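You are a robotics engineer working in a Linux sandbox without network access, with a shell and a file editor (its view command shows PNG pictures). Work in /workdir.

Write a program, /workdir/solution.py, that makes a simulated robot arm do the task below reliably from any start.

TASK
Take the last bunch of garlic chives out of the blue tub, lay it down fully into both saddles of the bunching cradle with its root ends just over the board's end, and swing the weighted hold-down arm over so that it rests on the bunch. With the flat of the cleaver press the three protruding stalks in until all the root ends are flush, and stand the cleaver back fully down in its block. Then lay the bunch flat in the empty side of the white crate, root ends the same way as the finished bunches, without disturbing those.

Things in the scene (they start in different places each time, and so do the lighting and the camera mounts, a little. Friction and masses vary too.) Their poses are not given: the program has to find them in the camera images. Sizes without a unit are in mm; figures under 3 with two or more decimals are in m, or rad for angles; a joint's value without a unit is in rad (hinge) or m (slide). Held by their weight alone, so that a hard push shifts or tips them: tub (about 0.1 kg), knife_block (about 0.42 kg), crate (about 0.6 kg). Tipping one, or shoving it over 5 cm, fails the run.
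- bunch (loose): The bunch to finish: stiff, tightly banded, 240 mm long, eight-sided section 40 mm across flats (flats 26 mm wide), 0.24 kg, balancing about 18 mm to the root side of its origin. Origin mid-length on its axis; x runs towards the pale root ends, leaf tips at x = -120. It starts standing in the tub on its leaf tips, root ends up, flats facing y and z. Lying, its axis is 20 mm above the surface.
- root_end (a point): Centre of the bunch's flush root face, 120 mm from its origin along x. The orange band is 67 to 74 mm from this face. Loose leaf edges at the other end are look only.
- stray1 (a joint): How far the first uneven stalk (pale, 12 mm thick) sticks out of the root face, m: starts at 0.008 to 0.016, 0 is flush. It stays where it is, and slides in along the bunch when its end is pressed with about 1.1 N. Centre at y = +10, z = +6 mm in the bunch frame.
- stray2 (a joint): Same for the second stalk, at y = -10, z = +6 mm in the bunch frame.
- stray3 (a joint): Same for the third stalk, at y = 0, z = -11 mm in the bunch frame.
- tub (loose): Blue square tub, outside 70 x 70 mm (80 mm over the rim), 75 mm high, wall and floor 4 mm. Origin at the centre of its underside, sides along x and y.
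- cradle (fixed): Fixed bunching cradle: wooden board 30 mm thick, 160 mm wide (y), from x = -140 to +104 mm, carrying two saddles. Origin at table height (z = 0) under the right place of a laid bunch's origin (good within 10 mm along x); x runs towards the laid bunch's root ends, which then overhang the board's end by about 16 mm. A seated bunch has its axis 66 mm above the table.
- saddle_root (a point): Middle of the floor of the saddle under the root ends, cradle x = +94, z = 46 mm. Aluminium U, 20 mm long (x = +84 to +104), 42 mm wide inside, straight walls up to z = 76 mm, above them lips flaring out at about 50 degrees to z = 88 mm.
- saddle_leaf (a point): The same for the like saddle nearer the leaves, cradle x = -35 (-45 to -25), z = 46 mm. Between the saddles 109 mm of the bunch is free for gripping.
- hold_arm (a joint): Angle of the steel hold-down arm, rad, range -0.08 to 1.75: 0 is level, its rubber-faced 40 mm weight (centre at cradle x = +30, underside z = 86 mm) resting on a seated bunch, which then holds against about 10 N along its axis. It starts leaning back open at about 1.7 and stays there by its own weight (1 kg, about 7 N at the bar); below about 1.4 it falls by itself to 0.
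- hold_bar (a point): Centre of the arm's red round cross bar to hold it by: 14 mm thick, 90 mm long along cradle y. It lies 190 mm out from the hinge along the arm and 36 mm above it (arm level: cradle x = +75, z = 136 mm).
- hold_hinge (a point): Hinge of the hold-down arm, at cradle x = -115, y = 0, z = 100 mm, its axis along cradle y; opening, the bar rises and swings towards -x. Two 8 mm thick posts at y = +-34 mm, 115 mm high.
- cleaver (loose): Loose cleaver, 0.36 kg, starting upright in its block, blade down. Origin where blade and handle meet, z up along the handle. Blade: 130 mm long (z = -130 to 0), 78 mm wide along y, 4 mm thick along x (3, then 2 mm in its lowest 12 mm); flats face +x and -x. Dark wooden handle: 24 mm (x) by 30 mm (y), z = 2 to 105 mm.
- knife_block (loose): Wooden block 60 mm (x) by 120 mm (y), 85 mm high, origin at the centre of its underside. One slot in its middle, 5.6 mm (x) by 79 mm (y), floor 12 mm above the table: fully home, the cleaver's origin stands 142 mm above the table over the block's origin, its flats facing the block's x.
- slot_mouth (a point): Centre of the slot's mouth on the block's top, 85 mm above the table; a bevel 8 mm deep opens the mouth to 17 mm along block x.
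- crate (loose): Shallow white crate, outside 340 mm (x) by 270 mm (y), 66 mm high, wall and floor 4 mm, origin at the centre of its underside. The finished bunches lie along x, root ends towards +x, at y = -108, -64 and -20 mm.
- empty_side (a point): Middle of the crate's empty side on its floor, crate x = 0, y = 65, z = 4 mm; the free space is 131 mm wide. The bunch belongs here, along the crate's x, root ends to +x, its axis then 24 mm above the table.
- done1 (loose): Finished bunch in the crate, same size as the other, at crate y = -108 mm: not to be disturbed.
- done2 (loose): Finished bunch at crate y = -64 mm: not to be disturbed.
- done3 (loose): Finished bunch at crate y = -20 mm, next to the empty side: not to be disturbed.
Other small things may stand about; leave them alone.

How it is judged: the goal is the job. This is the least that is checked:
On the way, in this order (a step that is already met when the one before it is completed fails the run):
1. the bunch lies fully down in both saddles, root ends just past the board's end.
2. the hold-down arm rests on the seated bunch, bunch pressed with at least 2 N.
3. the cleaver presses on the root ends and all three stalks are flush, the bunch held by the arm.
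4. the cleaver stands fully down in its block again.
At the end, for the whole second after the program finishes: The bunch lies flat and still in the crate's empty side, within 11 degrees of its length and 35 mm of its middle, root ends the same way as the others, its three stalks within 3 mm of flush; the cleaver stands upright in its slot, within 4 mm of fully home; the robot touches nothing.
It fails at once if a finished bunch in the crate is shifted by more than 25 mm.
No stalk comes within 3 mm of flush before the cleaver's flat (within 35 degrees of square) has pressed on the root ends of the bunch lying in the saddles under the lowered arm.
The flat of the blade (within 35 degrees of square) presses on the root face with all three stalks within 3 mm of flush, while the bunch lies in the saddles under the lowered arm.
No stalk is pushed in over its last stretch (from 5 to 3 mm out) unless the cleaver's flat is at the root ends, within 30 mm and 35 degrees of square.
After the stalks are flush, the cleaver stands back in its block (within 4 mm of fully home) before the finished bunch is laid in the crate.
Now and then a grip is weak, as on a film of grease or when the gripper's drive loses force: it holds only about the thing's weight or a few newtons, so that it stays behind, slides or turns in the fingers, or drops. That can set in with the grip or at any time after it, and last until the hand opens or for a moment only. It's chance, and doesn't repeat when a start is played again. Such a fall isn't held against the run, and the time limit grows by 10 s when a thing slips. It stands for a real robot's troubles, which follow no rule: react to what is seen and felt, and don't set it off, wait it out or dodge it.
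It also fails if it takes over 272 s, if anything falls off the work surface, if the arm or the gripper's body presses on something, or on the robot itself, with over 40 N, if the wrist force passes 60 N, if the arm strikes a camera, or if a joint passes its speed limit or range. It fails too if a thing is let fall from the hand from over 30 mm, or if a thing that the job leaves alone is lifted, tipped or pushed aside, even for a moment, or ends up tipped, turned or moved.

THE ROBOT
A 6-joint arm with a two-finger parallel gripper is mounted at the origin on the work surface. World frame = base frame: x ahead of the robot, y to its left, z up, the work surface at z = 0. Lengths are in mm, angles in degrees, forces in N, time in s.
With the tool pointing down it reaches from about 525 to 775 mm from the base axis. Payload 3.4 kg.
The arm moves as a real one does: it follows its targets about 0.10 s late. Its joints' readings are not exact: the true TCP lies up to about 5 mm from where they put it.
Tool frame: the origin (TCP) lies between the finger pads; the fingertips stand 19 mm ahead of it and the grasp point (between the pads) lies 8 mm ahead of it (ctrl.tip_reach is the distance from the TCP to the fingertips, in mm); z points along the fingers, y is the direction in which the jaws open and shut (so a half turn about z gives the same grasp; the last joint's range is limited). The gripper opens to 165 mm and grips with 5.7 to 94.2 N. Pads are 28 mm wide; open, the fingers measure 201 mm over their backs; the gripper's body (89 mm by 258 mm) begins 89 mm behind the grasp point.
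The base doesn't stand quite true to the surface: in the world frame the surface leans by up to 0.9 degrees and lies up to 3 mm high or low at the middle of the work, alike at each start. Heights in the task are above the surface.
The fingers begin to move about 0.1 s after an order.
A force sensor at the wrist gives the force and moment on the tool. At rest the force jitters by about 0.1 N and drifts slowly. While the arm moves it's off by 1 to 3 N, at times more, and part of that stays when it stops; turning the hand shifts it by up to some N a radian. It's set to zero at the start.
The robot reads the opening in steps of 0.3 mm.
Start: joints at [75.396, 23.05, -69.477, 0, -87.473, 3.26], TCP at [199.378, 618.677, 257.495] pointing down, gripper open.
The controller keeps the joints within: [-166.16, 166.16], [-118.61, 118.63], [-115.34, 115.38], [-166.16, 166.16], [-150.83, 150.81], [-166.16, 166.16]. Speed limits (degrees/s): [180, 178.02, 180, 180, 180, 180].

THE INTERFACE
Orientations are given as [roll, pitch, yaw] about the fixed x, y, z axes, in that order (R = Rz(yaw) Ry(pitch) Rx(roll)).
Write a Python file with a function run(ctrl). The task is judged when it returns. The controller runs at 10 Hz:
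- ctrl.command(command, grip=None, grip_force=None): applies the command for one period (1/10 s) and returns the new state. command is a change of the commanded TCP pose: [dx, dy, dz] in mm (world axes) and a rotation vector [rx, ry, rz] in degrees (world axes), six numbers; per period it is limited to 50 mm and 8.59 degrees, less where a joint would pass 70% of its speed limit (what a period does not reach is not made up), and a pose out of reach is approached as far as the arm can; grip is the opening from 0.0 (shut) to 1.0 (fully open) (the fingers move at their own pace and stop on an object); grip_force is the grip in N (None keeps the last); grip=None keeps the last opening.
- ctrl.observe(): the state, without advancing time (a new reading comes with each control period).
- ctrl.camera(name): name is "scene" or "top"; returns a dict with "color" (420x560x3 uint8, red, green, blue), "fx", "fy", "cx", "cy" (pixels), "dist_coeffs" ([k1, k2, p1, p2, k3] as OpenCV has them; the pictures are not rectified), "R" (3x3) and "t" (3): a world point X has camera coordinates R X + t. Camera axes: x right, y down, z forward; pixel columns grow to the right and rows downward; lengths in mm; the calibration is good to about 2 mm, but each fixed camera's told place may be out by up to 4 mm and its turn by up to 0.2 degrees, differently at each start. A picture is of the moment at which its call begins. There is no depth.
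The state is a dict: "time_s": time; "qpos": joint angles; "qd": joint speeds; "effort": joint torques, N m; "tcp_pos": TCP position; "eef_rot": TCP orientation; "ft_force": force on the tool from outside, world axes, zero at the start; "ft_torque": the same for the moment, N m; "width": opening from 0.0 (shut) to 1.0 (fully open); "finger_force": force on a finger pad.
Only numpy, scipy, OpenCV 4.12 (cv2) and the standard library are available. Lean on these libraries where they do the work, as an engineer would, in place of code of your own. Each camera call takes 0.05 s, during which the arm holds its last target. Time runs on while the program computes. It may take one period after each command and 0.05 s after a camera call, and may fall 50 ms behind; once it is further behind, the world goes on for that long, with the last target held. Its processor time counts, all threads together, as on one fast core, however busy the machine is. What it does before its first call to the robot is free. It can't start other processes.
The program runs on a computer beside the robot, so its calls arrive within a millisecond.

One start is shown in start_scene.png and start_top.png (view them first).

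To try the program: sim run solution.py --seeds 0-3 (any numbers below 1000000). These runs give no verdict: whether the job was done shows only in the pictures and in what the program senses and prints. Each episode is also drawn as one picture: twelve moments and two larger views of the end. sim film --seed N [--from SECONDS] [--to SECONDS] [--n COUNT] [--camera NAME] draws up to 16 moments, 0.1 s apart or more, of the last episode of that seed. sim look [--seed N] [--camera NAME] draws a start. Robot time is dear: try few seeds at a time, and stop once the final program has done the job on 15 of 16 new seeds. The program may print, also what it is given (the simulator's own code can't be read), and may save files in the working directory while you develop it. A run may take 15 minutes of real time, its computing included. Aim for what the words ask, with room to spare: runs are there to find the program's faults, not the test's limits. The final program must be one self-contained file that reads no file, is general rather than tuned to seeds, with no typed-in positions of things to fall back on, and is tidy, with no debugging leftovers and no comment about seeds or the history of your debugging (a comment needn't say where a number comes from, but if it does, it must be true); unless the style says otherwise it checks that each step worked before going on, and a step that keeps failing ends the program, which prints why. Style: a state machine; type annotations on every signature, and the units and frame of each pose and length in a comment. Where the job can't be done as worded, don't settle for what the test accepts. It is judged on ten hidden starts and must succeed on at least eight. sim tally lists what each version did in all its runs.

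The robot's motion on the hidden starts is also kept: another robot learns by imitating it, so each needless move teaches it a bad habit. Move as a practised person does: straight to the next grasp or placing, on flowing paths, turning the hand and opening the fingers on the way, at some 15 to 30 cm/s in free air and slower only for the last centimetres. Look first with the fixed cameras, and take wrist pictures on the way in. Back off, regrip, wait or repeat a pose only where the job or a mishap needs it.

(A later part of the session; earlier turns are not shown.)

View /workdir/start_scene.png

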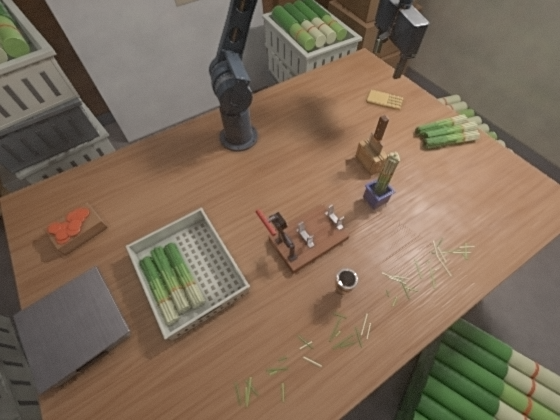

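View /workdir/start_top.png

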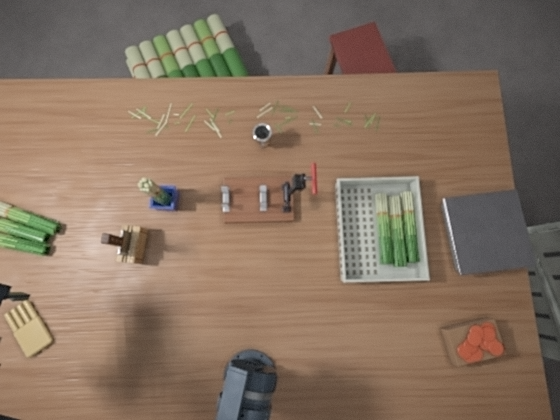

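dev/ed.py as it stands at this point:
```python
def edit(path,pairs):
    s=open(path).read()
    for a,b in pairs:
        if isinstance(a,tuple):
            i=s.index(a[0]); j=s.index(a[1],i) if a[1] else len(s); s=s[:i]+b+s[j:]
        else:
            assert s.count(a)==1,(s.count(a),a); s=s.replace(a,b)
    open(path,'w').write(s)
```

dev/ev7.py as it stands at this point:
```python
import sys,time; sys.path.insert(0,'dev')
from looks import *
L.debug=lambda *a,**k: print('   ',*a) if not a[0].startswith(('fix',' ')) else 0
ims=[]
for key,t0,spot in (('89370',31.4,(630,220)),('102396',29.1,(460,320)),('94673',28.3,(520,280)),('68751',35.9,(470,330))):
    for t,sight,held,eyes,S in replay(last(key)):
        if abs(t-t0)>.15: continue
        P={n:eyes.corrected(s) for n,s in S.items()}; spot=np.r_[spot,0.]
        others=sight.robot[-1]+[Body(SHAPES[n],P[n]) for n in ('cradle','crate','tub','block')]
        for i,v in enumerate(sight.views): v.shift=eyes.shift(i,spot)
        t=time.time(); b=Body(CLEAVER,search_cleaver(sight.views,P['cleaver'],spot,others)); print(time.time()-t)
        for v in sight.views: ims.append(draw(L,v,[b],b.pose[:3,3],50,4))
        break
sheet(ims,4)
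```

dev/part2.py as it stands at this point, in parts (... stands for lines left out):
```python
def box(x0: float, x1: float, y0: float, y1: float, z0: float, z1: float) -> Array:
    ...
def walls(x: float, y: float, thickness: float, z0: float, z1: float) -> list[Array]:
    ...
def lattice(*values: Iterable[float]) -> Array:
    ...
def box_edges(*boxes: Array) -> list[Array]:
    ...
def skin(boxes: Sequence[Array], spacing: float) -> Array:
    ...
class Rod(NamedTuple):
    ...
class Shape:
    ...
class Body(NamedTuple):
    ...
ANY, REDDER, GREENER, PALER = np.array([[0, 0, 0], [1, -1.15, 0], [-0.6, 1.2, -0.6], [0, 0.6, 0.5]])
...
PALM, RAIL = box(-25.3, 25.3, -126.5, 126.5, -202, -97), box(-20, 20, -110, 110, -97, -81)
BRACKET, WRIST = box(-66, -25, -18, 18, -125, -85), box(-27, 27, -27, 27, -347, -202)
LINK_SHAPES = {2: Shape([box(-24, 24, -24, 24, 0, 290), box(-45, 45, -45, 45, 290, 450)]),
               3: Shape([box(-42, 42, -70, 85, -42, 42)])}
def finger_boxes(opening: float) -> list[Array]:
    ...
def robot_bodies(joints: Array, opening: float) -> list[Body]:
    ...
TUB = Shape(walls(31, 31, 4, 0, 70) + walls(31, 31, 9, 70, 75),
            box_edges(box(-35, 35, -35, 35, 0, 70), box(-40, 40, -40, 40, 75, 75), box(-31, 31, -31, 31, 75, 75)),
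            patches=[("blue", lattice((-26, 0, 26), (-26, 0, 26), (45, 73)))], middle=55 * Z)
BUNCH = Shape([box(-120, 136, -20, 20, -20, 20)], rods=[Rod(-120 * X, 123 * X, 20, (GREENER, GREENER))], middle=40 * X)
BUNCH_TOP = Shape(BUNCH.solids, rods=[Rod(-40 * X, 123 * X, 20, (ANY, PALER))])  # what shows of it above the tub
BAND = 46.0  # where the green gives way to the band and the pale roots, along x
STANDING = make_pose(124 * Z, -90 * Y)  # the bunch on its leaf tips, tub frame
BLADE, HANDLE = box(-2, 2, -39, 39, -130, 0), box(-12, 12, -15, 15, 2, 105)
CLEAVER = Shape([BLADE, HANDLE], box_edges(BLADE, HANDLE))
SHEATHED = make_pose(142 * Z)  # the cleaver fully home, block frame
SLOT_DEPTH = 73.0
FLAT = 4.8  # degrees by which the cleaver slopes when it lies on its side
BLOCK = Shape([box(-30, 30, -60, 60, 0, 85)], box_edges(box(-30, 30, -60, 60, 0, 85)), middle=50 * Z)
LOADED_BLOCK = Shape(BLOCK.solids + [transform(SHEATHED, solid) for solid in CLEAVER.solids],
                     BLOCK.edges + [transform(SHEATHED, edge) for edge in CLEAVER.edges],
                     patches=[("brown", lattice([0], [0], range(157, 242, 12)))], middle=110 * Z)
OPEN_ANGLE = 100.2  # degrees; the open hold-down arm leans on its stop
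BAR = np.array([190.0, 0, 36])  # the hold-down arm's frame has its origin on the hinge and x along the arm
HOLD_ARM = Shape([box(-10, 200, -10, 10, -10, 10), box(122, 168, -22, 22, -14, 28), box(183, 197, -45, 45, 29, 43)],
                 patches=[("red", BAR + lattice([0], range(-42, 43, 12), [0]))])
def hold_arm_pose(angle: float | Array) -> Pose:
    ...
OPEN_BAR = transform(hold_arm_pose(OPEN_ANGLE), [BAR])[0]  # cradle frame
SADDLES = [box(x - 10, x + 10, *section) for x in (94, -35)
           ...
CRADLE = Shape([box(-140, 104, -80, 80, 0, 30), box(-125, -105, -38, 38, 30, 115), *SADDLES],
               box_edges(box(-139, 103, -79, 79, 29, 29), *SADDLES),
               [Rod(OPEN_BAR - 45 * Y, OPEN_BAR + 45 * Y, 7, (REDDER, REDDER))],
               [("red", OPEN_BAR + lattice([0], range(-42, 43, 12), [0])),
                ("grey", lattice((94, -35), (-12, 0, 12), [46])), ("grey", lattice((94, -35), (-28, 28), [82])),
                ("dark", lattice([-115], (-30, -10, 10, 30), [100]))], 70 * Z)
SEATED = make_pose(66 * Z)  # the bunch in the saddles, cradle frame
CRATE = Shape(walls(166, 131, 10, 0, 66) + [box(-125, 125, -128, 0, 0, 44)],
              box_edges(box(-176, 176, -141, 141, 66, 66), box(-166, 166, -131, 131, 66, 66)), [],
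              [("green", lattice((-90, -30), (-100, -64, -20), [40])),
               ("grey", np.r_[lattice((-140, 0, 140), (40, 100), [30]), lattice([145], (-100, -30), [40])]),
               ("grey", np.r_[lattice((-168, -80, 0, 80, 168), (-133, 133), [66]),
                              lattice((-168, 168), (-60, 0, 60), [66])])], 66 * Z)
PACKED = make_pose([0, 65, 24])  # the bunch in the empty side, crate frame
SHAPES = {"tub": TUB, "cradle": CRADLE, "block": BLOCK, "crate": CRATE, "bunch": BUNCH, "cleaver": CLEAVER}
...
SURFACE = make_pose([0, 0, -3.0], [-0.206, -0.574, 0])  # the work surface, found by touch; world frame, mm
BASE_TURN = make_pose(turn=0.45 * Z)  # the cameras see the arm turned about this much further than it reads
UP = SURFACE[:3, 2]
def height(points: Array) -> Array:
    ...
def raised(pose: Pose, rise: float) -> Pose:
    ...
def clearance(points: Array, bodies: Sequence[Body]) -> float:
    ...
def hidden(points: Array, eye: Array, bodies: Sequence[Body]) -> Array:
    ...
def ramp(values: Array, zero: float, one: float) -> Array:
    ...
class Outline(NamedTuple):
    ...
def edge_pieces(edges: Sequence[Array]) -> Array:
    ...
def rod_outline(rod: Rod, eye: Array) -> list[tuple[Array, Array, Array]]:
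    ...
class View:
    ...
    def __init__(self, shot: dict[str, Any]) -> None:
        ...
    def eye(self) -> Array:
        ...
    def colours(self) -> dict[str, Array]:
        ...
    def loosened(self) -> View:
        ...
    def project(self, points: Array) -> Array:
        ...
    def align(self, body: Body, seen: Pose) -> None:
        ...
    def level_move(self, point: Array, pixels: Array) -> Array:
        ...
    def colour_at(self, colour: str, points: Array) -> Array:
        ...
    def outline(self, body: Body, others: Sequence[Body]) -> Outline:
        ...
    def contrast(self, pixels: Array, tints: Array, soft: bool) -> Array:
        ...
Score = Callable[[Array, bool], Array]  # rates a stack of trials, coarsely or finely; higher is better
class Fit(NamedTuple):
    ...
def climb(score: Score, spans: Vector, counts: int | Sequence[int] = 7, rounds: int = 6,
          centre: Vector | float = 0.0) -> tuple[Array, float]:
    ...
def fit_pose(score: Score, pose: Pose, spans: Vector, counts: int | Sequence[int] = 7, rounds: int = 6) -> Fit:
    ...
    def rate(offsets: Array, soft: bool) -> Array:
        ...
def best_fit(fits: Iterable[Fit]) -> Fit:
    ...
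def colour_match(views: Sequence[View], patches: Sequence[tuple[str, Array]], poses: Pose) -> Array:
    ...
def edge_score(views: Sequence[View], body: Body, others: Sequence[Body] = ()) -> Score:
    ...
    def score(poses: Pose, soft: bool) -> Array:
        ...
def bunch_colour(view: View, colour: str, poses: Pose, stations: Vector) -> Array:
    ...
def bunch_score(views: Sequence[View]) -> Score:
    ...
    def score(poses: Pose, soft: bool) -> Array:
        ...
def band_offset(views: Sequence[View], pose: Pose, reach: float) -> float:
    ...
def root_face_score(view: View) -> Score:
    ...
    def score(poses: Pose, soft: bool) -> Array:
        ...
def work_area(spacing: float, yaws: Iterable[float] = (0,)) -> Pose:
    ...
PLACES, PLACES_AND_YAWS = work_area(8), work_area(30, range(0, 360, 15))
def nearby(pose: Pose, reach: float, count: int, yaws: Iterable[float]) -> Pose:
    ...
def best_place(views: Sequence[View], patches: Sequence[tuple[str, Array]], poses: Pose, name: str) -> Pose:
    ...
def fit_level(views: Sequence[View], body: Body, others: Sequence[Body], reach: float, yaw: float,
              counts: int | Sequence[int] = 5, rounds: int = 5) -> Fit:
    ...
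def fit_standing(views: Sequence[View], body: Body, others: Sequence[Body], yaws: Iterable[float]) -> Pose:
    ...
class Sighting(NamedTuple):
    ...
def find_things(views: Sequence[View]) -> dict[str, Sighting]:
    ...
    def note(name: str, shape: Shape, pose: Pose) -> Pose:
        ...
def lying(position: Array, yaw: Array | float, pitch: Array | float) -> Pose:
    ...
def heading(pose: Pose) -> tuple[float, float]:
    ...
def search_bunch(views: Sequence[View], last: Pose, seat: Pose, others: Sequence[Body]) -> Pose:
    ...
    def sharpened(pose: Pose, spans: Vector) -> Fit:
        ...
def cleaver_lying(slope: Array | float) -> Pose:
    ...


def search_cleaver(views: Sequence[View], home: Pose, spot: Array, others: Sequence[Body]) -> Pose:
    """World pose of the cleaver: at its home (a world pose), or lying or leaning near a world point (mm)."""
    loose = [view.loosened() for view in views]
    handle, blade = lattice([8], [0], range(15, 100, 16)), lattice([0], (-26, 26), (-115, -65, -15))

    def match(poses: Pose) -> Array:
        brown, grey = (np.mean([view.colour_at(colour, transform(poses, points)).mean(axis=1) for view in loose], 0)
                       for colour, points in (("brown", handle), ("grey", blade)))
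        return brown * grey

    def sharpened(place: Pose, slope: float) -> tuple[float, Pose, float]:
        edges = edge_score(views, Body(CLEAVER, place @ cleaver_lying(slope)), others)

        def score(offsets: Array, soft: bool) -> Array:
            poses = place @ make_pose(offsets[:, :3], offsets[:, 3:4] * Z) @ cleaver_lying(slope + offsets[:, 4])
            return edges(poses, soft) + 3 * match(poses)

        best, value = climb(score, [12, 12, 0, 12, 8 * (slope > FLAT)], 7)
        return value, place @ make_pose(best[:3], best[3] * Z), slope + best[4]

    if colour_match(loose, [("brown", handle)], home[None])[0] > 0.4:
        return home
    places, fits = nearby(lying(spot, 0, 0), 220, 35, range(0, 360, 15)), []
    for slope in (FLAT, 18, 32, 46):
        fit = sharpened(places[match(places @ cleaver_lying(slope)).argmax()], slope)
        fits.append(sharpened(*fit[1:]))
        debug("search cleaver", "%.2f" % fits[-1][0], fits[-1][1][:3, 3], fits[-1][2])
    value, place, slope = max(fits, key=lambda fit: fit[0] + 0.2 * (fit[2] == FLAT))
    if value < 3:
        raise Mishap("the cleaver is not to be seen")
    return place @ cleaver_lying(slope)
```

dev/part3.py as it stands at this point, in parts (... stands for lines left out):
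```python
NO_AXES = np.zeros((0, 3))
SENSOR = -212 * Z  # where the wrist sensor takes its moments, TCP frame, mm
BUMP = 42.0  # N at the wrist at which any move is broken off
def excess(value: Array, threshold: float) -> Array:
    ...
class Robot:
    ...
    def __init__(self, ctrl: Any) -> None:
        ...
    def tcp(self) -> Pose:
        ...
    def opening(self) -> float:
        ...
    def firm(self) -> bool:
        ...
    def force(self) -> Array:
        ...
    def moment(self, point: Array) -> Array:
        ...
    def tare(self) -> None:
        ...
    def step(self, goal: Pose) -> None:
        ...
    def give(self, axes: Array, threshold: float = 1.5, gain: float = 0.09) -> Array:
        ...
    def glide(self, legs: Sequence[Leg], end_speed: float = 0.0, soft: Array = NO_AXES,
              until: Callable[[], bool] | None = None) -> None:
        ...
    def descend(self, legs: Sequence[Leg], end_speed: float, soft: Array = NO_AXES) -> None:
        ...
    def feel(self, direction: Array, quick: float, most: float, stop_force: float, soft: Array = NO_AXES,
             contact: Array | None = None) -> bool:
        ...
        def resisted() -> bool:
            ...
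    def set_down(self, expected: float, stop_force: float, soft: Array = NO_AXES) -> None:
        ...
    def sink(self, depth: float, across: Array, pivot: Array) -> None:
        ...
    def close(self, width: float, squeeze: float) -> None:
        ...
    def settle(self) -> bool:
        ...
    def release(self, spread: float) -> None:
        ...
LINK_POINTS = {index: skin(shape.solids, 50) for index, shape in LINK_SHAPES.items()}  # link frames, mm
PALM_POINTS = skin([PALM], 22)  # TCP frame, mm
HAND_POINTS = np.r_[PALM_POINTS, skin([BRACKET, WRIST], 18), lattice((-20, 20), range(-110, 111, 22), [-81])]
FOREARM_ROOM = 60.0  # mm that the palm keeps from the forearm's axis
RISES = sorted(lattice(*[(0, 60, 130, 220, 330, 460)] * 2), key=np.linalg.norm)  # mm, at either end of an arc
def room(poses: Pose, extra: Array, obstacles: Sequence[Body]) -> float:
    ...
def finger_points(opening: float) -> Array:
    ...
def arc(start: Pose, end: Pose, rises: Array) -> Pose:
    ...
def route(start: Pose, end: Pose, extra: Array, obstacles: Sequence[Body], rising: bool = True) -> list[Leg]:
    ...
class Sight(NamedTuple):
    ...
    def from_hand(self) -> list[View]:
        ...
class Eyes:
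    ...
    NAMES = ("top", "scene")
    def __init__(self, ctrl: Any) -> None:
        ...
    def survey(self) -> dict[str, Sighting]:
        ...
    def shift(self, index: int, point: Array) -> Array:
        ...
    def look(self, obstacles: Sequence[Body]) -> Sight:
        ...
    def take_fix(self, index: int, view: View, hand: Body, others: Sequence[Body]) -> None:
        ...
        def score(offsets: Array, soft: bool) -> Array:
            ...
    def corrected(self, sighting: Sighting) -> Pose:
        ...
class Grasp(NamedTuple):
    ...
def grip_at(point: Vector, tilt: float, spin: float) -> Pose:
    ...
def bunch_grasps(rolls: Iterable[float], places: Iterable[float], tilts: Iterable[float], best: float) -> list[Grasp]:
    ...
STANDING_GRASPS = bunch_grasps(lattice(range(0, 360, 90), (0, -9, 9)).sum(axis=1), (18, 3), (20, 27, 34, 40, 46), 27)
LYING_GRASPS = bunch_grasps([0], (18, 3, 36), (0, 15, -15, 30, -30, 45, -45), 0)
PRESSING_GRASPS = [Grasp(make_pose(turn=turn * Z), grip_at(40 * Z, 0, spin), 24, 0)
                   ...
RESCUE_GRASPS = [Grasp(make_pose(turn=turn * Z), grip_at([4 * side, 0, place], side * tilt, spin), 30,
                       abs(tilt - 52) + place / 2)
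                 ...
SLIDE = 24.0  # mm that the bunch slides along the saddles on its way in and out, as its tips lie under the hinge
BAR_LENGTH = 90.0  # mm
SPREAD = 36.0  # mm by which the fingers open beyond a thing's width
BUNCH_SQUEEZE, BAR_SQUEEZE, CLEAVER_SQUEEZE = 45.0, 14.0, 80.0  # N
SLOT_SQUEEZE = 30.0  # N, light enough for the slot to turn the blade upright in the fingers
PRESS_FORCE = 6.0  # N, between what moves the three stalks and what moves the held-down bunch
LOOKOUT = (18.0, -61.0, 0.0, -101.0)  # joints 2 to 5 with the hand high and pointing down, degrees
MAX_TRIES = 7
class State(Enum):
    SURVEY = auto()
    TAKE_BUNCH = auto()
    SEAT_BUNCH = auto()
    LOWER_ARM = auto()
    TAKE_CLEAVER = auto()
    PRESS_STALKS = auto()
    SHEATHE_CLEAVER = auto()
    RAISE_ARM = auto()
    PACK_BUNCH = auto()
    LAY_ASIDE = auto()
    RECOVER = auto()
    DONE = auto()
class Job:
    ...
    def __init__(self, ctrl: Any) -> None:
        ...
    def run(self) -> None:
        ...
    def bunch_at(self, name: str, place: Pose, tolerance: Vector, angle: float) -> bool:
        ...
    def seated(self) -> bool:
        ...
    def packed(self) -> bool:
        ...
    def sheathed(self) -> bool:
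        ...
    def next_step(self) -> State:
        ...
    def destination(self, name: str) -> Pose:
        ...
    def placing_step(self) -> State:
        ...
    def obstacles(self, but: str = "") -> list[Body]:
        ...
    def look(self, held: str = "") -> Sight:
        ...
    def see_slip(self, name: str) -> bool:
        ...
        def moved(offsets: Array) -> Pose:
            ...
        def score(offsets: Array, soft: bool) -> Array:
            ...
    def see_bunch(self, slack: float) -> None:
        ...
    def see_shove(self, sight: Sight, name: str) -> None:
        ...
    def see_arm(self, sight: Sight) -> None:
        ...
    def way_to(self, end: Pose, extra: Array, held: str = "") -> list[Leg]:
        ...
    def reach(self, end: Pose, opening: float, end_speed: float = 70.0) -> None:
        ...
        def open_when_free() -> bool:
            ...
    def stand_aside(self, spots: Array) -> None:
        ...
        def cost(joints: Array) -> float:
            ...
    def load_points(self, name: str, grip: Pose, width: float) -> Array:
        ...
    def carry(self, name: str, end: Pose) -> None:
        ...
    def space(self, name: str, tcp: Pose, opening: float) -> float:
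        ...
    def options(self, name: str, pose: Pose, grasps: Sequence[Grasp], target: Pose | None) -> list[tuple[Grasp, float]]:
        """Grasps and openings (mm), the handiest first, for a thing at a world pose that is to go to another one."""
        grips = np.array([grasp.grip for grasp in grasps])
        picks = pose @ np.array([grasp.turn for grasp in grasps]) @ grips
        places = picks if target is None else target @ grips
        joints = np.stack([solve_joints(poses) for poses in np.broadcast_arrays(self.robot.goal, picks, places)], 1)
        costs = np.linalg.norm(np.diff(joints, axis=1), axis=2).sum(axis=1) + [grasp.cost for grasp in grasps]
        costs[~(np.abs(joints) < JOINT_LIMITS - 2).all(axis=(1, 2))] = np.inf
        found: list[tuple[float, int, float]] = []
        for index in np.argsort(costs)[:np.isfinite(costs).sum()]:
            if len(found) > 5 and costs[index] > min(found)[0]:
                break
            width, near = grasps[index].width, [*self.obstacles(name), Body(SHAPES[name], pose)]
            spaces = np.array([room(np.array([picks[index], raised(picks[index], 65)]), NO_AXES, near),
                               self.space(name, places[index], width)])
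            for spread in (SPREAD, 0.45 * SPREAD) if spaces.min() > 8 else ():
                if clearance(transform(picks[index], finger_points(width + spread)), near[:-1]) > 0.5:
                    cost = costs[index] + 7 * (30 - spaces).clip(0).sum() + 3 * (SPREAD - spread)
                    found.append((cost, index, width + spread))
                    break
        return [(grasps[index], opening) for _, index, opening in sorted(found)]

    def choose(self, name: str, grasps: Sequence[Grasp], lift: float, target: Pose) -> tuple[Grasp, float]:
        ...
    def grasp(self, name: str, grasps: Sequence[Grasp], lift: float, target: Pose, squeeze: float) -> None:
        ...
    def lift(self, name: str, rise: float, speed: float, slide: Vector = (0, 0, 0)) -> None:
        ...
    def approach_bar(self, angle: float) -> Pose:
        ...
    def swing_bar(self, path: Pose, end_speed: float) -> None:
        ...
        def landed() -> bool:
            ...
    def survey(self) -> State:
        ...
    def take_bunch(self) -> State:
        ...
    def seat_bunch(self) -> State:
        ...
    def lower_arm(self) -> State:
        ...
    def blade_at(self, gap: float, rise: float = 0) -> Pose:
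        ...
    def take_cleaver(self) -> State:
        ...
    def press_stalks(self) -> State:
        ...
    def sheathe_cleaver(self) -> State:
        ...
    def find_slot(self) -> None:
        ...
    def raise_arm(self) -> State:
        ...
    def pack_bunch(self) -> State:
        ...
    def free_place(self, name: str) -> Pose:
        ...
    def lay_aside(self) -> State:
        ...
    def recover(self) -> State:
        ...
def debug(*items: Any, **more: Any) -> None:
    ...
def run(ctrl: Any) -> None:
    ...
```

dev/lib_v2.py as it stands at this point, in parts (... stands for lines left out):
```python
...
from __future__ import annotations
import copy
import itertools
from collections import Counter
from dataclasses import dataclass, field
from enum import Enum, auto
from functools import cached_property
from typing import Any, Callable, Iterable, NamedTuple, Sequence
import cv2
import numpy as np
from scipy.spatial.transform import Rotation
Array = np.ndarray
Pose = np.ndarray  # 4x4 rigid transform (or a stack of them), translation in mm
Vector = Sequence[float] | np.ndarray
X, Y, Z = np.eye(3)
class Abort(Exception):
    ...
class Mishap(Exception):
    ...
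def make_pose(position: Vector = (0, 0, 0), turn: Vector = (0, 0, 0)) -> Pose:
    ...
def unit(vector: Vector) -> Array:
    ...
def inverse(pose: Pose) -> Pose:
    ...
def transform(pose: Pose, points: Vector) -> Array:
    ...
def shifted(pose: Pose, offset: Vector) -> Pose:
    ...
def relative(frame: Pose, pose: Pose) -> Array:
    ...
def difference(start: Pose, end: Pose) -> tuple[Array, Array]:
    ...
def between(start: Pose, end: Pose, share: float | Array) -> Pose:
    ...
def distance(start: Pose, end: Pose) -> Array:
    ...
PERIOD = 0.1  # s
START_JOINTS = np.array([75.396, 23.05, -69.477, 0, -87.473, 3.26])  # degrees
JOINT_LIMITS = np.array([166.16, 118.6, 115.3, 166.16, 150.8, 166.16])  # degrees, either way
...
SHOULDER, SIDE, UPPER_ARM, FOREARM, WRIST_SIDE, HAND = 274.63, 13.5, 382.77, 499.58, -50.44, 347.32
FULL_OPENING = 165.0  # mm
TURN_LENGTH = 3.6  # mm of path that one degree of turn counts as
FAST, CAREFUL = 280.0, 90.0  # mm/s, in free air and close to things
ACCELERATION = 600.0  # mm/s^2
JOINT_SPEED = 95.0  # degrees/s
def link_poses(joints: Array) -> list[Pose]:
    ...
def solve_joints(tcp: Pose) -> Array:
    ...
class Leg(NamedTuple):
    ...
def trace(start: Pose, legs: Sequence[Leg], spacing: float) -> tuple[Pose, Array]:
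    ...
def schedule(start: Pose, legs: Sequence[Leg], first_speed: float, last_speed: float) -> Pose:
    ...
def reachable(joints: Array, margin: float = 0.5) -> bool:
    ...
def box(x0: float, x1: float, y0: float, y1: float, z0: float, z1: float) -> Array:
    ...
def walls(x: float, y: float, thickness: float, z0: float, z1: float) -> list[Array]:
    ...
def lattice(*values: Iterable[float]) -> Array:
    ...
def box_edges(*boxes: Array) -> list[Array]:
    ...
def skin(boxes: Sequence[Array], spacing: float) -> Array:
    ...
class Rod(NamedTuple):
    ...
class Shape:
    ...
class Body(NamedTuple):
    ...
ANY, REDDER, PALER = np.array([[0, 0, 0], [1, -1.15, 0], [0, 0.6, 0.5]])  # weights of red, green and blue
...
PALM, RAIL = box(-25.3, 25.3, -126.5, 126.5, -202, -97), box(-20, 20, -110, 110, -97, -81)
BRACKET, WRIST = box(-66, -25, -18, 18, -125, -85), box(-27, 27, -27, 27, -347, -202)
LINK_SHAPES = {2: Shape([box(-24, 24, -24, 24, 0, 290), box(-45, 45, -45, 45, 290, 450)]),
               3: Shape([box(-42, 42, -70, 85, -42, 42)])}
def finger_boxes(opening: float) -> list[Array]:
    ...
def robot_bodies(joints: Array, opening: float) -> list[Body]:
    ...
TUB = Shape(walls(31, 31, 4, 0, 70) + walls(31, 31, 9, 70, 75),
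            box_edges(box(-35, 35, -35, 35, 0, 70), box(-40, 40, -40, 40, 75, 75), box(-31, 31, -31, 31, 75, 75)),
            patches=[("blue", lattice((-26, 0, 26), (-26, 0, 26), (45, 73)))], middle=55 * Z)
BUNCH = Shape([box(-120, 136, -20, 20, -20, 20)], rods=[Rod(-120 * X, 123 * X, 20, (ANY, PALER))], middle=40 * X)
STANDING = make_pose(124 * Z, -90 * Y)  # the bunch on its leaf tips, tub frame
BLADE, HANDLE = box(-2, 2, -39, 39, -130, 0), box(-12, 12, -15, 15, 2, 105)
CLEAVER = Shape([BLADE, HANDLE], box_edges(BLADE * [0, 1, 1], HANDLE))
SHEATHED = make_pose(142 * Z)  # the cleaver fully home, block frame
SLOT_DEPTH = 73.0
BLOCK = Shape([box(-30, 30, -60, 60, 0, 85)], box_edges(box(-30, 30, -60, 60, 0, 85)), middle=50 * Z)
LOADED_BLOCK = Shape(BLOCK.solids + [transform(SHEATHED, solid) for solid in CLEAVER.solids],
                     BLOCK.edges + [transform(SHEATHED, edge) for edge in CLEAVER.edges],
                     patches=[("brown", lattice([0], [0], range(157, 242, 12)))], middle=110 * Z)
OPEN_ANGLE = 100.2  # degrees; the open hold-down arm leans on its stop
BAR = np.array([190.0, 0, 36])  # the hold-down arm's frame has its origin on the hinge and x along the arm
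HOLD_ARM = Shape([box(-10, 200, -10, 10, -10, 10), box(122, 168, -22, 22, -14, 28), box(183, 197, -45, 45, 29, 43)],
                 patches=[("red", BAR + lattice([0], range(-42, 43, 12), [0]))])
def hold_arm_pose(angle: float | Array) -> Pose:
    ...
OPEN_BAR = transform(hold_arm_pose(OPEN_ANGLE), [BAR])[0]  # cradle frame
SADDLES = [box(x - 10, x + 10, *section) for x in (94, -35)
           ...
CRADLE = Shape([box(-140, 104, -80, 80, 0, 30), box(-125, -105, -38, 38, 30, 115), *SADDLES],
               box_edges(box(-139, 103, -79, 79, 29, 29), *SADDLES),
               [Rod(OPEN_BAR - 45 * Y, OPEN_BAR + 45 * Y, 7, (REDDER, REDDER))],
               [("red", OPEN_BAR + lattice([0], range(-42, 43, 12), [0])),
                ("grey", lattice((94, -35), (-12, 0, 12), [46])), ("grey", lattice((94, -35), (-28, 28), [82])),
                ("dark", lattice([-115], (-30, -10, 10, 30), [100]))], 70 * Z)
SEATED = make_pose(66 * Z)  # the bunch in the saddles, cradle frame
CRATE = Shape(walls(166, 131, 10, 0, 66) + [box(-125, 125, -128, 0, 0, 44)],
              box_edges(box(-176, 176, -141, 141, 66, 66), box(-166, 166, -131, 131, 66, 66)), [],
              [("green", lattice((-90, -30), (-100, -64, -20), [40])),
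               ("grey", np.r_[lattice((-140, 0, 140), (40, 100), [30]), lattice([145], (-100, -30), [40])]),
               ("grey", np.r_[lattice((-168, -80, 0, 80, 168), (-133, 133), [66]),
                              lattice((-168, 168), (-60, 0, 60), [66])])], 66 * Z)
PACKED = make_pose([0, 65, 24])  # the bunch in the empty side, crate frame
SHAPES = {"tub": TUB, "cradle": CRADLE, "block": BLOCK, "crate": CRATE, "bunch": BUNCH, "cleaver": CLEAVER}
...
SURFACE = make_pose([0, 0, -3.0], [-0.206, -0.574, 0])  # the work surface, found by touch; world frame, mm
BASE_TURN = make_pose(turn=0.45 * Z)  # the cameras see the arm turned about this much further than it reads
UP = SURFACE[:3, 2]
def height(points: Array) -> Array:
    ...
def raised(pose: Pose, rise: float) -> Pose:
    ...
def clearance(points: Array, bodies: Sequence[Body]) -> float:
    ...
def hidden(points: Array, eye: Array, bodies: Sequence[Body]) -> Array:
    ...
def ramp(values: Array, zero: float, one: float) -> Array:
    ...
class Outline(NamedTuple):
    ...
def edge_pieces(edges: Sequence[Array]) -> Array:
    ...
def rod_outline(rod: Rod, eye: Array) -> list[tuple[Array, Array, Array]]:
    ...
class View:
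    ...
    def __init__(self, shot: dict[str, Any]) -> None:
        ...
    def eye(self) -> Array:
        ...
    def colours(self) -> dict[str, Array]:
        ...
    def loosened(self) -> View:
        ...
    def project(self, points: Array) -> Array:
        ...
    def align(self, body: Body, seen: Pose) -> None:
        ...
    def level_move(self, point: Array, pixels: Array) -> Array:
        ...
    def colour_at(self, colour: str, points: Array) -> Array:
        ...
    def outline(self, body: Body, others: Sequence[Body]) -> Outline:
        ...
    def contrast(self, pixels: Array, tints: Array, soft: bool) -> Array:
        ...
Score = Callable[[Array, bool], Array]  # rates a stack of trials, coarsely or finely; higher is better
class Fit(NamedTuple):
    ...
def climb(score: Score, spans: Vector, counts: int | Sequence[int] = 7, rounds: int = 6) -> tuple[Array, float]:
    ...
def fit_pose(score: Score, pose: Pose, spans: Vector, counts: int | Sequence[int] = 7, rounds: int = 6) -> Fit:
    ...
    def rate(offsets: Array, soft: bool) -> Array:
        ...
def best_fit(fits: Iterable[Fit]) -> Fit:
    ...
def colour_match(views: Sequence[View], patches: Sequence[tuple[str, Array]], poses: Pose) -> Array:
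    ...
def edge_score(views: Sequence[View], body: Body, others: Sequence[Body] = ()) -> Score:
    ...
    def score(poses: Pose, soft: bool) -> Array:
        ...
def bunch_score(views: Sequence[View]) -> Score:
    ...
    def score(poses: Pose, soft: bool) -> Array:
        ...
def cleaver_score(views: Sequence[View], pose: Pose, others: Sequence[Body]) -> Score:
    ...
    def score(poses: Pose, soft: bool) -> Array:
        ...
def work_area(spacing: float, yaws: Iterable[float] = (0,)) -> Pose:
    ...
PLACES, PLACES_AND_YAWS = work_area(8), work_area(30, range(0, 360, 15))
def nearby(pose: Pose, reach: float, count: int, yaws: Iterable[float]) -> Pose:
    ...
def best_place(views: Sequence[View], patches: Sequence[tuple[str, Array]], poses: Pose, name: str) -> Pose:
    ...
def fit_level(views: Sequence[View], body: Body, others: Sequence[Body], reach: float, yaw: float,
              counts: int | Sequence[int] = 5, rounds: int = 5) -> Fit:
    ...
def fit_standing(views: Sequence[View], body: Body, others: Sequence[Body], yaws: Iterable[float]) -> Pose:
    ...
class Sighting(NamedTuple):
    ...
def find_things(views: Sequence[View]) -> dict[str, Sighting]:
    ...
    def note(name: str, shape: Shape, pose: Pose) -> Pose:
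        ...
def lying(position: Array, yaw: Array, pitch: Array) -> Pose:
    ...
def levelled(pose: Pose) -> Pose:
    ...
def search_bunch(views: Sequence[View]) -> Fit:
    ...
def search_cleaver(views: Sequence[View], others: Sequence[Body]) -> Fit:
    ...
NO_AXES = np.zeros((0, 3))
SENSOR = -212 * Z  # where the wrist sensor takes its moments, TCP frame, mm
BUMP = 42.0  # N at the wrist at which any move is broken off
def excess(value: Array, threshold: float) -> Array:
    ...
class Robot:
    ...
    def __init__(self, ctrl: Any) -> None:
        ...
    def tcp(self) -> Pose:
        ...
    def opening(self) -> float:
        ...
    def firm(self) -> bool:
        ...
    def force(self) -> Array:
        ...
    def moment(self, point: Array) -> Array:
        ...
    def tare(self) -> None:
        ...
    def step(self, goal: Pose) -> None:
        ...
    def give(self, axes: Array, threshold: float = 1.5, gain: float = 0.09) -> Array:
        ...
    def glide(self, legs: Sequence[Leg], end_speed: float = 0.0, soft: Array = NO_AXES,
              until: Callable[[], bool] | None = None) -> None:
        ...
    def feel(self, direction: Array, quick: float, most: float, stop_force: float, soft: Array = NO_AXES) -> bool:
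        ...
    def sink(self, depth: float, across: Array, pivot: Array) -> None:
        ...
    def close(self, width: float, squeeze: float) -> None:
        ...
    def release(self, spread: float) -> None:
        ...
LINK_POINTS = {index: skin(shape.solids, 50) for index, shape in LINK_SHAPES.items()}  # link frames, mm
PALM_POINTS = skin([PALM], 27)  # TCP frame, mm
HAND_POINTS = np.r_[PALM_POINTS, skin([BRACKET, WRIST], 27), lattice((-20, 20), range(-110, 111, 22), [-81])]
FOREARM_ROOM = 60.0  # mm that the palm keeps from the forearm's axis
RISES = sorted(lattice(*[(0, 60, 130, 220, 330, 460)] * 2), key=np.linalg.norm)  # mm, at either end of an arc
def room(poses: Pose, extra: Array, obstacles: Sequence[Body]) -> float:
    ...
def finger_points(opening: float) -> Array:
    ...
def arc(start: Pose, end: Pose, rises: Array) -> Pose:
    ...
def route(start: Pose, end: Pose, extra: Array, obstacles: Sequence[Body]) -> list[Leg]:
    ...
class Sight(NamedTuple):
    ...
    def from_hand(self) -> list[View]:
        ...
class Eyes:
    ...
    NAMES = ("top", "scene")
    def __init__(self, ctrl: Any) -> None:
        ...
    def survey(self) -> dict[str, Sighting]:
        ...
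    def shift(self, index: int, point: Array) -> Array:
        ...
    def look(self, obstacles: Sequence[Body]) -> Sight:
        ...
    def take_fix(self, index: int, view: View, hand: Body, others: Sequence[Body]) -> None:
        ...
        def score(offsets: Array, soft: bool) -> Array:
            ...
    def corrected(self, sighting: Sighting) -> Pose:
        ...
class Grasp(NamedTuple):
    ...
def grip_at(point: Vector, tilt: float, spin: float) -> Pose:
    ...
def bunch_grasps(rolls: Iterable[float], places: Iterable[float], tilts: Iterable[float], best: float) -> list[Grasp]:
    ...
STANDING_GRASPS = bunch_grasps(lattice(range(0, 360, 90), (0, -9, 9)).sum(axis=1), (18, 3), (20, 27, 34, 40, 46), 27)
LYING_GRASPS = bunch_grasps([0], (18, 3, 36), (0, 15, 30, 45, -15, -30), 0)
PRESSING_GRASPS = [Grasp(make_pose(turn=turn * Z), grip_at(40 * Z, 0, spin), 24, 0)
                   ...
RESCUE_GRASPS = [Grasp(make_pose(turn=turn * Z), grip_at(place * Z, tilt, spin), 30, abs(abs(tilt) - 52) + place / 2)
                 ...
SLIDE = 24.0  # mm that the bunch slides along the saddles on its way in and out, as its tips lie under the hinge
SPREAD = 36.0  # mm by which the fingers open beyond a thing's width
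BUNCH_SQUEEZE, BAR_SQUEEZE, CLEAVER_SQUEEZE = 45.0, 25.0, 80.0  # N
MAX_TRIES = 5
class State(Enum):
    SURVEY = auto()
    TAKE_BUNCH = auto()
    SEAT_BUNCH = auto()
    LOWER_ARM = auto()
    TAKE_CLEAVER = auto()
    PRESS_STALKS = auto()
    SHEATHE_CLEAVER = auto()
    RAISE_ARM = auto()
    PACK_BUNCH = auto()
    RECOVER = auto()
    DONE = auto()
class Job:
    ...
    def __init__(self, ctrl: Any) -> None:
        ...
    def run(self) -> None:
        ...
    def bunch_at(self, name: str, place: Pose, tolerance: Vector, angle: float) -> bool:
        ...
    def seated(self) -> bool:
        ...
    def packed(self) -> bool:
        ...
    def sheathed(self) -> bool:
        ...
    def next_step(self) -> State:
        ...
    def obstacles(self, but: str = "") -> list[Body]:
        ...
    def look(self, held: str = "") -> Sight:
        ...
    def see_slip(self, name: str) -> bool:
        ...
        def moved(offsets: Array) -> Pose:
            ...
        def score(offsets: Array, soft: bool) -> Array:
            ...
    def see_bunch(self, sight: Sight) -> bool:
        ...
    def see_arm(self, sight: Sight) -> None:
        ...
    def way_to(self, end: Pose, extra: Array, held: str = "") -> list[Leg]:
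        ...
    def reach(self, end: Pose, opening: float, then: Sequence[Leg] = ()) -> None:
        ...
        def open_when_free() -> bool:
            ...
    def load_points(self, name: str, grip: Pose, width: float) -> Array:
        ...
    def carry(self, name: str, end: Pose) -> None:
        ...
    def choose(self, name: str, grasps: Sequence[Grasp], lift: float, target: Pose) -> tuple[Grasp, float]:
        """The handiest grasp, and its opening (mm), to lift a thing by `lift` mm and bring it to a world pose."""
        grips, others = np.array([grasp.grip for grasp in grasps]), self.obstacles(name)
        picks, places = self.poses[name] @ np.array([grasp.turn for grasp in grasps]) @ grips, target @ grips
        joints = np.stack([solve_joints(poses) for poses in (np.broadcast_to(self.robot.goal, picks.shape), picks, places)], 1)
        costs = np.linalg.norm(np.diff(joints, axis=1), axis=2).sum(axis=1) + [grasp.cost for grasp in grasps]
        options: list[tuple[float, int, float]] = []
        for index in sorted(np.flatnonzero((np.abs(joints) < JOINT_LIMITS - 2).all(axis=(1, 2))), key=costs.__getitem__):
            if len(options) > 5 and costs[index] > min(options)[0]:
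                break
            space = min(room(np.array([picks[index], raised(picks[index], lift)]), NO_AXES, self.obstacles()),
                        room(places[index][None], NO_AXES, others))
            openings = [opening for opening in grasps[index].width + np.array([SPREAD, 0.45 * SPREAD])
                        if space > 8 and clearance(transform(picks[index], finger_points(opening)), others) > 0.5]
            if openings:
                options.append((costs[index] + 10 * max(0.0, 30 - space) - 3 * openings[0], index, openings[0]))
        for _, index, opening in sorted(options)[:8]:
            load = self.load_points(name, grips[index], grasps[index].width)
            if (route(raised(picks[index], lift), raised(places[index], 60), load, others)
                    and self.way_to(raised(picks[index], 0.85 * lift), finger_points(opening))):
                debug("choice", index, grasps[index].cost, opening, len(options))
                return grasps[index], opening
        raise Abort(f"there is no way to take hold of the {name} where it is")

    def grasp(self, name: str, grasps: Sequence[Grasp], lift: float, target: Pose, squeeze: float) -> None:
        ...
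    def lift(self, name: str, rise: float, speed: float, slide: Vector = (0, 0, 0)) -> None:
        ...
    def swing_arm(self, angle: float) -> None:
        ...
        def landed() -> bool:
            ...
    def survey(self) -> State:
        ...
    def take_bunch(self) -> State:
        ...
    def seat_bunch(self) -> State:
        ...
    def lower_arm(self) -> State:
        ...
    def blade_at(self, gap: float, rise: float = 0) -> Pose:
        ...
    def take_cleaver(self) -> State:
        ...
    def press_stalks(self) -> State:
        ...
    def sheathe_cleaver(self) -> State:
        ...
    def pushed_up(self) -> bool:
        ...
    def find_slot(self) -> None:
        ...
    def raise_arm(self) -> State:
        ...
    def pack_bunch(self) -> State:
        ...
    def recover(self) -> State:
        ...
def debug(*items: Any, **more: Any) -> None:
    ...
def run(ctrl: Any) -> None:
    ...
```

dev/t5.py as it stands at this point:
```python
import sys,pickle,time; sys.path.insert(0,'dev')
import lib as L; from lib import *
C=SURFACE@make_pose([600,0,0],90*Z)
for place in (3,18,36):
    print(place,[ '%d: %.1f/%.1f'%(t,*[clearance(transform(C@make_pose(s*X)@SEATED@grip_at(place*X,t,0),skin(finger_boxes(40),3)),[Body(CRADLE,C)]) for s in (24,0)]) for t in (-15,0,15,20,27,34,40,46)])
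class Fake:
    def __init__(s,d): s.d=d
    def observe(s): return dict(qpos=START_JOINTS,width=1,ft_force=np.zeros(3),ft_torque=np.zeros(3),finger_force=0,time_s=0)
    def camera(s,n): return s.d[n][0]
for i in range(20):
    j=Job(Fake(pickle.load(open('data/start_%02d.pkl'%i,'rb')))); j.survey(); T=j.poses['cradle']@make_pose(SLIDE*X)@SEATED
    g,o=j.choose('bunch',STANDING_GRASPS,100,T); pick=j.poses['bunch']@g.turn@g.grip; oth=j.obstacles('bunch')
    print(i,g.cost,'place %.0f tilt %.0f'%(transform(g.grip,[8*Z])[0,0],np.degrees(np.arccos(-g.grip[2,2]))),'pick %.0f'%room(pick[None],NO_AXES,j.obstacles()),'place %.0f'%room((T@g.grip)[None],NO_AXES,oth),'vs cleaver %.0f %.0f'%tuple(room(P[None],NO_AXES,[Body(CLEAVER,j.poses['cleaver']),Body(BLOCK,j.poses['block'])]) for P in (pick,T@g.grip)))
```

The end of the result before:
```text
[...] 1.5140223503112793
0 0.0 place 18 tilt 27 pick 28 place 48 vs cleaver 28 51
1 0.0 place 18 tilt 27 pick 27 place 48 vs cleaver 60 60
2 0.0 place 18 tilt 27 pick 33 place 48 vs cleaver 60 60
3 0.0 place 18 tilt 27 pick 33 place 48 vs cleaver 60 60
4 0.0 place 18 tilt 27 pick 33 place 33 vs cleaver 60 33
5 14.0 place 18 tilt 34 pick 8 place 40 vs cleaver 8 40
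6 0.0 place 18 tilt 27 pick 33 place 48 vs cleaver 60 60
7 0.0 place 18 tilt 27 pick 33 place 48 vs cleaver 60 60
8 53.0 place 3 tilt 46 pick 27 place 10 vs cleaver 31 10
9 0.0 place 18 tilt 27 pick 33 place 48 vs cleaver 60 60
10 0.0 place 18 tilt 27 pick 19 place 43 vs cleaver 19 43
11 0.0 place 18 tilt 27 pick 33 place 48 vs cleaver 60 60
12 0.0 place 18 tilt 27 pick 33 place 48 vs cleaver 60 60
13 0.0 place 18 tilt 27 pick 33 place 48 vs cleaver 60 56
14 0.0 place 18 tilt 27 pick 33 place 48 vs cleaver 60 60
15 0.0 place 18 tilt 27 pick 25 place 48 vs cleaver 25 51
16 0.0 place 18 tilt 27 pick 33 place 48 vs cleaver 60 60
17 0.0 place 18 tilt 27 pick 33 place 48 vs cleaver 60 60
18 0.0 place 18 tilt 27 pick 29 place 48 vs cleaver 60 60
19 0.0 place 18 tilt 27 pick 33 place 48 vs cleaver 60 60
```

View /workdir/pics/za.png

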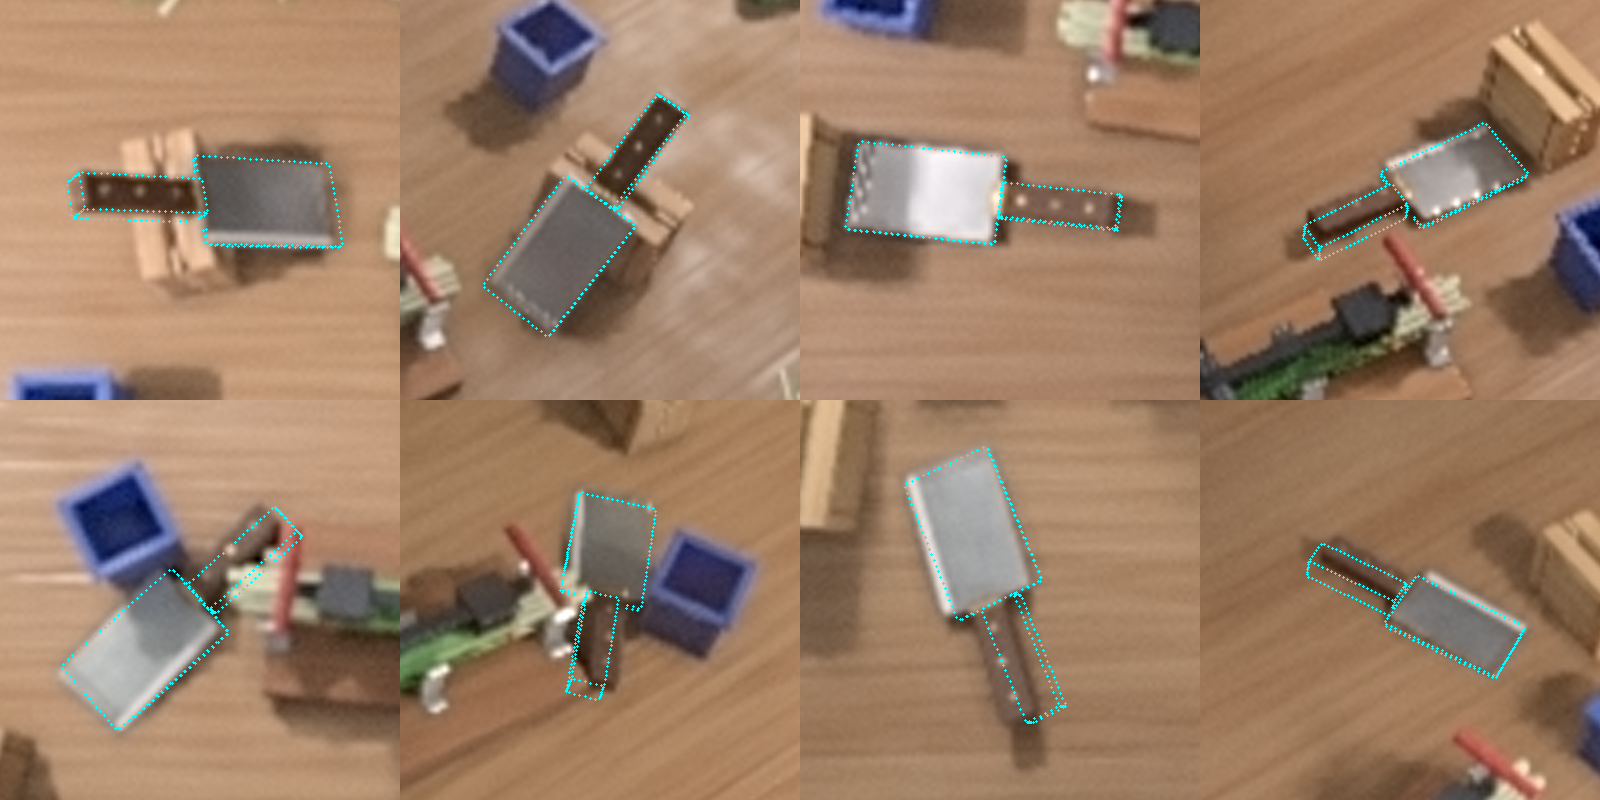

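```bash
cd /workdir; python3 - <<'E'
import sys; sys.path.insert(0,'dev')
from ed import edit
edit('dev/part2.py',[
('lattice([8], [0], range(15, 100, 16)), lattice([0], (-26, 26), (-115, -65, -15))','lattice([8], (-8, 8), range(15, 100, 27)), lattice([0], (-30, 30), (-115, -65, -15))'),
('''    def match(poses: Pose) -> Array:
        brown, grey = (np.mean([view.colour_at(colour, transform(poses, points)).mean(axis=1) for view in loose], 0)''','''    def match(poses: Pose, among: Sequence[View]) -> Array:
        brown, grey = (np.mean([view.colour_at(colour, transform(poses, points)).mean(axis=1) for view in among], 0)'''),
('3 * match(poses)','4 * match(poses, views)'),
('match(places @ cleaver_lying(slope))','match(places @ cleaver_lying(slope), loose)'),
('''    value, place, slope = max(fits, key=lambda fit: fit[0] + 0.2 * (fit[2] == FLAT))
''','''    value, place, slope = max(fit for fit in fits if fit[2] == FLAT or fit[2] > 12)
'''),
('tuple[float, Pose, float]','tuple[float, Pose, float]'),
('max(fit for fit in fits if fit[2] == FLAT or fit[2] > 12)','max((fit for fit in fits if not FLAT != fit[2] < 12), key=lambda fit: fit[0])'),
])
edit('dev/part3.py',[(('            width, near = grasps','        return [(grasps[index], opening)'),'''            pick, width = picks[index], grasps[index].width
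            spaces = np.array([room(np.array([pick, raised(pick, 65)]), NO_AXES, others),
                               self.space(name, places[index], width)])
            if spaces.min() < 8 or clearance(transform(pick, HAND_POINTS), [Body(SHAPES[name], pose)]) < 6:
                continue
            for spread in (SPREAD, 0.45 * SPREAD):
                if clearance(transform(pick, finger_points(width + spread)), others) > 0.5:
                    cost = costs[index] + 0.4 * ((30 - spaces).clip(0) ** 2).sum() + 3 * (SPREAD - spread)
                    found.append((cost, index, width + spread))
                    break
'''),
('        grips = np.array([grasp.grip for grasp in grasps])\n','        grips, others = np.array([grasp.grip for grasp in grasps]), self.obstacles(name)\n')])
E
cat dev/core.py dev/part2.py dev/part3.py > dev/lib.py
python3 dev/ev7.py; sed -i 's/g,o=j.choose/t=time.time(); g,o=j.choose/; s/print(i,g.cost,/print(i,"%.2fs"%(time.time()-t),g.cost,/' dev/t5.py; python3 dev/t5.py | tail -20
```

View /workdir/pics/za.png

```text
    search cleaver 2.51 [659.8 286.    0.1] 4.8
    search cleaver 6.53 [638.3 264.1  -0.1] 42.35906982421874
    search cleaver 6.77 [638.6 263.1  -0.1] 42.96264648437499
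    search cleaver 6.76 [638.5 263.   -0.1] 42.920074462890625
1.4511492252349854
    search cleaver 3.82 [445.9 172.8   0.4] 4.8
    search cleaver 4.21 [443.  172.4   0.4] 0.7726236979166687
    search cleaver 2.58 [461.3 137.2   0.7] 17.377044677734375
    search cleaver 2.07 [487.7 219.7   0.6] 53.0
1.3292615413665771
    search cleaver 4.70 [591.8 200.3   1. ] 4.8
    search cleaver 4.75 [591.9 199.2   1. ] 6.888580322265626
    search cleaver 4.65 [593.5 196.3   1. ] 9.466542561848964
    search cleaver 2.64 [487.2 274.6  -0.3] 31.678700764973957
1.4983055591583252
    search cleaver 3.11 [300.3 240.9  -1.4] 4.8
    search cleaver 3.18 [299.6 243.4  -1.4] -0.05267333984375
    search cleaver 1.85 [340.8 188.1  -0.8] 37.740234375
    search cleaver 1.89 [342.6 183.8  -0.8] 39.905354817708336
1.6720821857452393
0 0.11s 0.0 place 18 tilt 27 pick 28 place 48 vs cleaver 28 51
1 0.08s 0.0 place 18 tilt 27 pick 27 place 48 vs cleaver 60 60
2 0.11s 0.0 place 18 tilt 27 pick 33 place 48 vs cleaver 60 60
3 0.24s 0.0 place 18 tilt 27 pick 33 place 48 vs cleaver 60 60
4 0.17s 0.0 place 18 tilt 27 pick 33 place 33 vs cleaver 60 33
5 0.28s 26.0 place 18 tilt 40 pick 9 place 16 vs cleaver 30 16
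6 0.09s 0.0 place 18 tilt 27 pick 33 place 48 vs cleaver 60 60
7 0.09s 0.0 place 18 tilt 27 pick 33 place 48 vs cleaver 60 60
8 0.57s 26.0 place 18 tilt 40 pick 9 place 11 vs cleaver 20 11
9 0.13s 0.0 place 18 tilt 27 pick 33 place 48 vs cleaver 60 60
10 0.11s 29.0 place 3 tilt 34 pick 20 place 27 vs cleaver 29 27
11 0.21s 0.0 place 18 tilt 27 pick 33 place 48 vs cleaver 60 60
12 0.08s 0.0 place 18 tilt 27 pick 33 place 48 vs cleaver 60 60
13 0.21s 0.0 place 18 tilt 27 pick 33 place 48 vs cleaver 60 56
14 0.12s 0.0 place 18 tilt 27 pick 33 place 48 vs cleaver 60 60
15 0.09s 14.0 place 18 tilt 34 pick 20 place 31 vs cleaver 35 31
16 0.10s 0.0 place 18 tilt 27 pick 33 place 48 vs cleaver 60 60
17 0.10s 0.0 place 18 tilt 27 pick 33 place 48 vs cleaver 60 60
18 0.10s 0.0 place 18 tilt 27 pick 29 place 48 vs cleaver 60 60
19 0.08s 0.0 place 18 tilt 27 pick 33 place 48 vs cleaver 60 60
```

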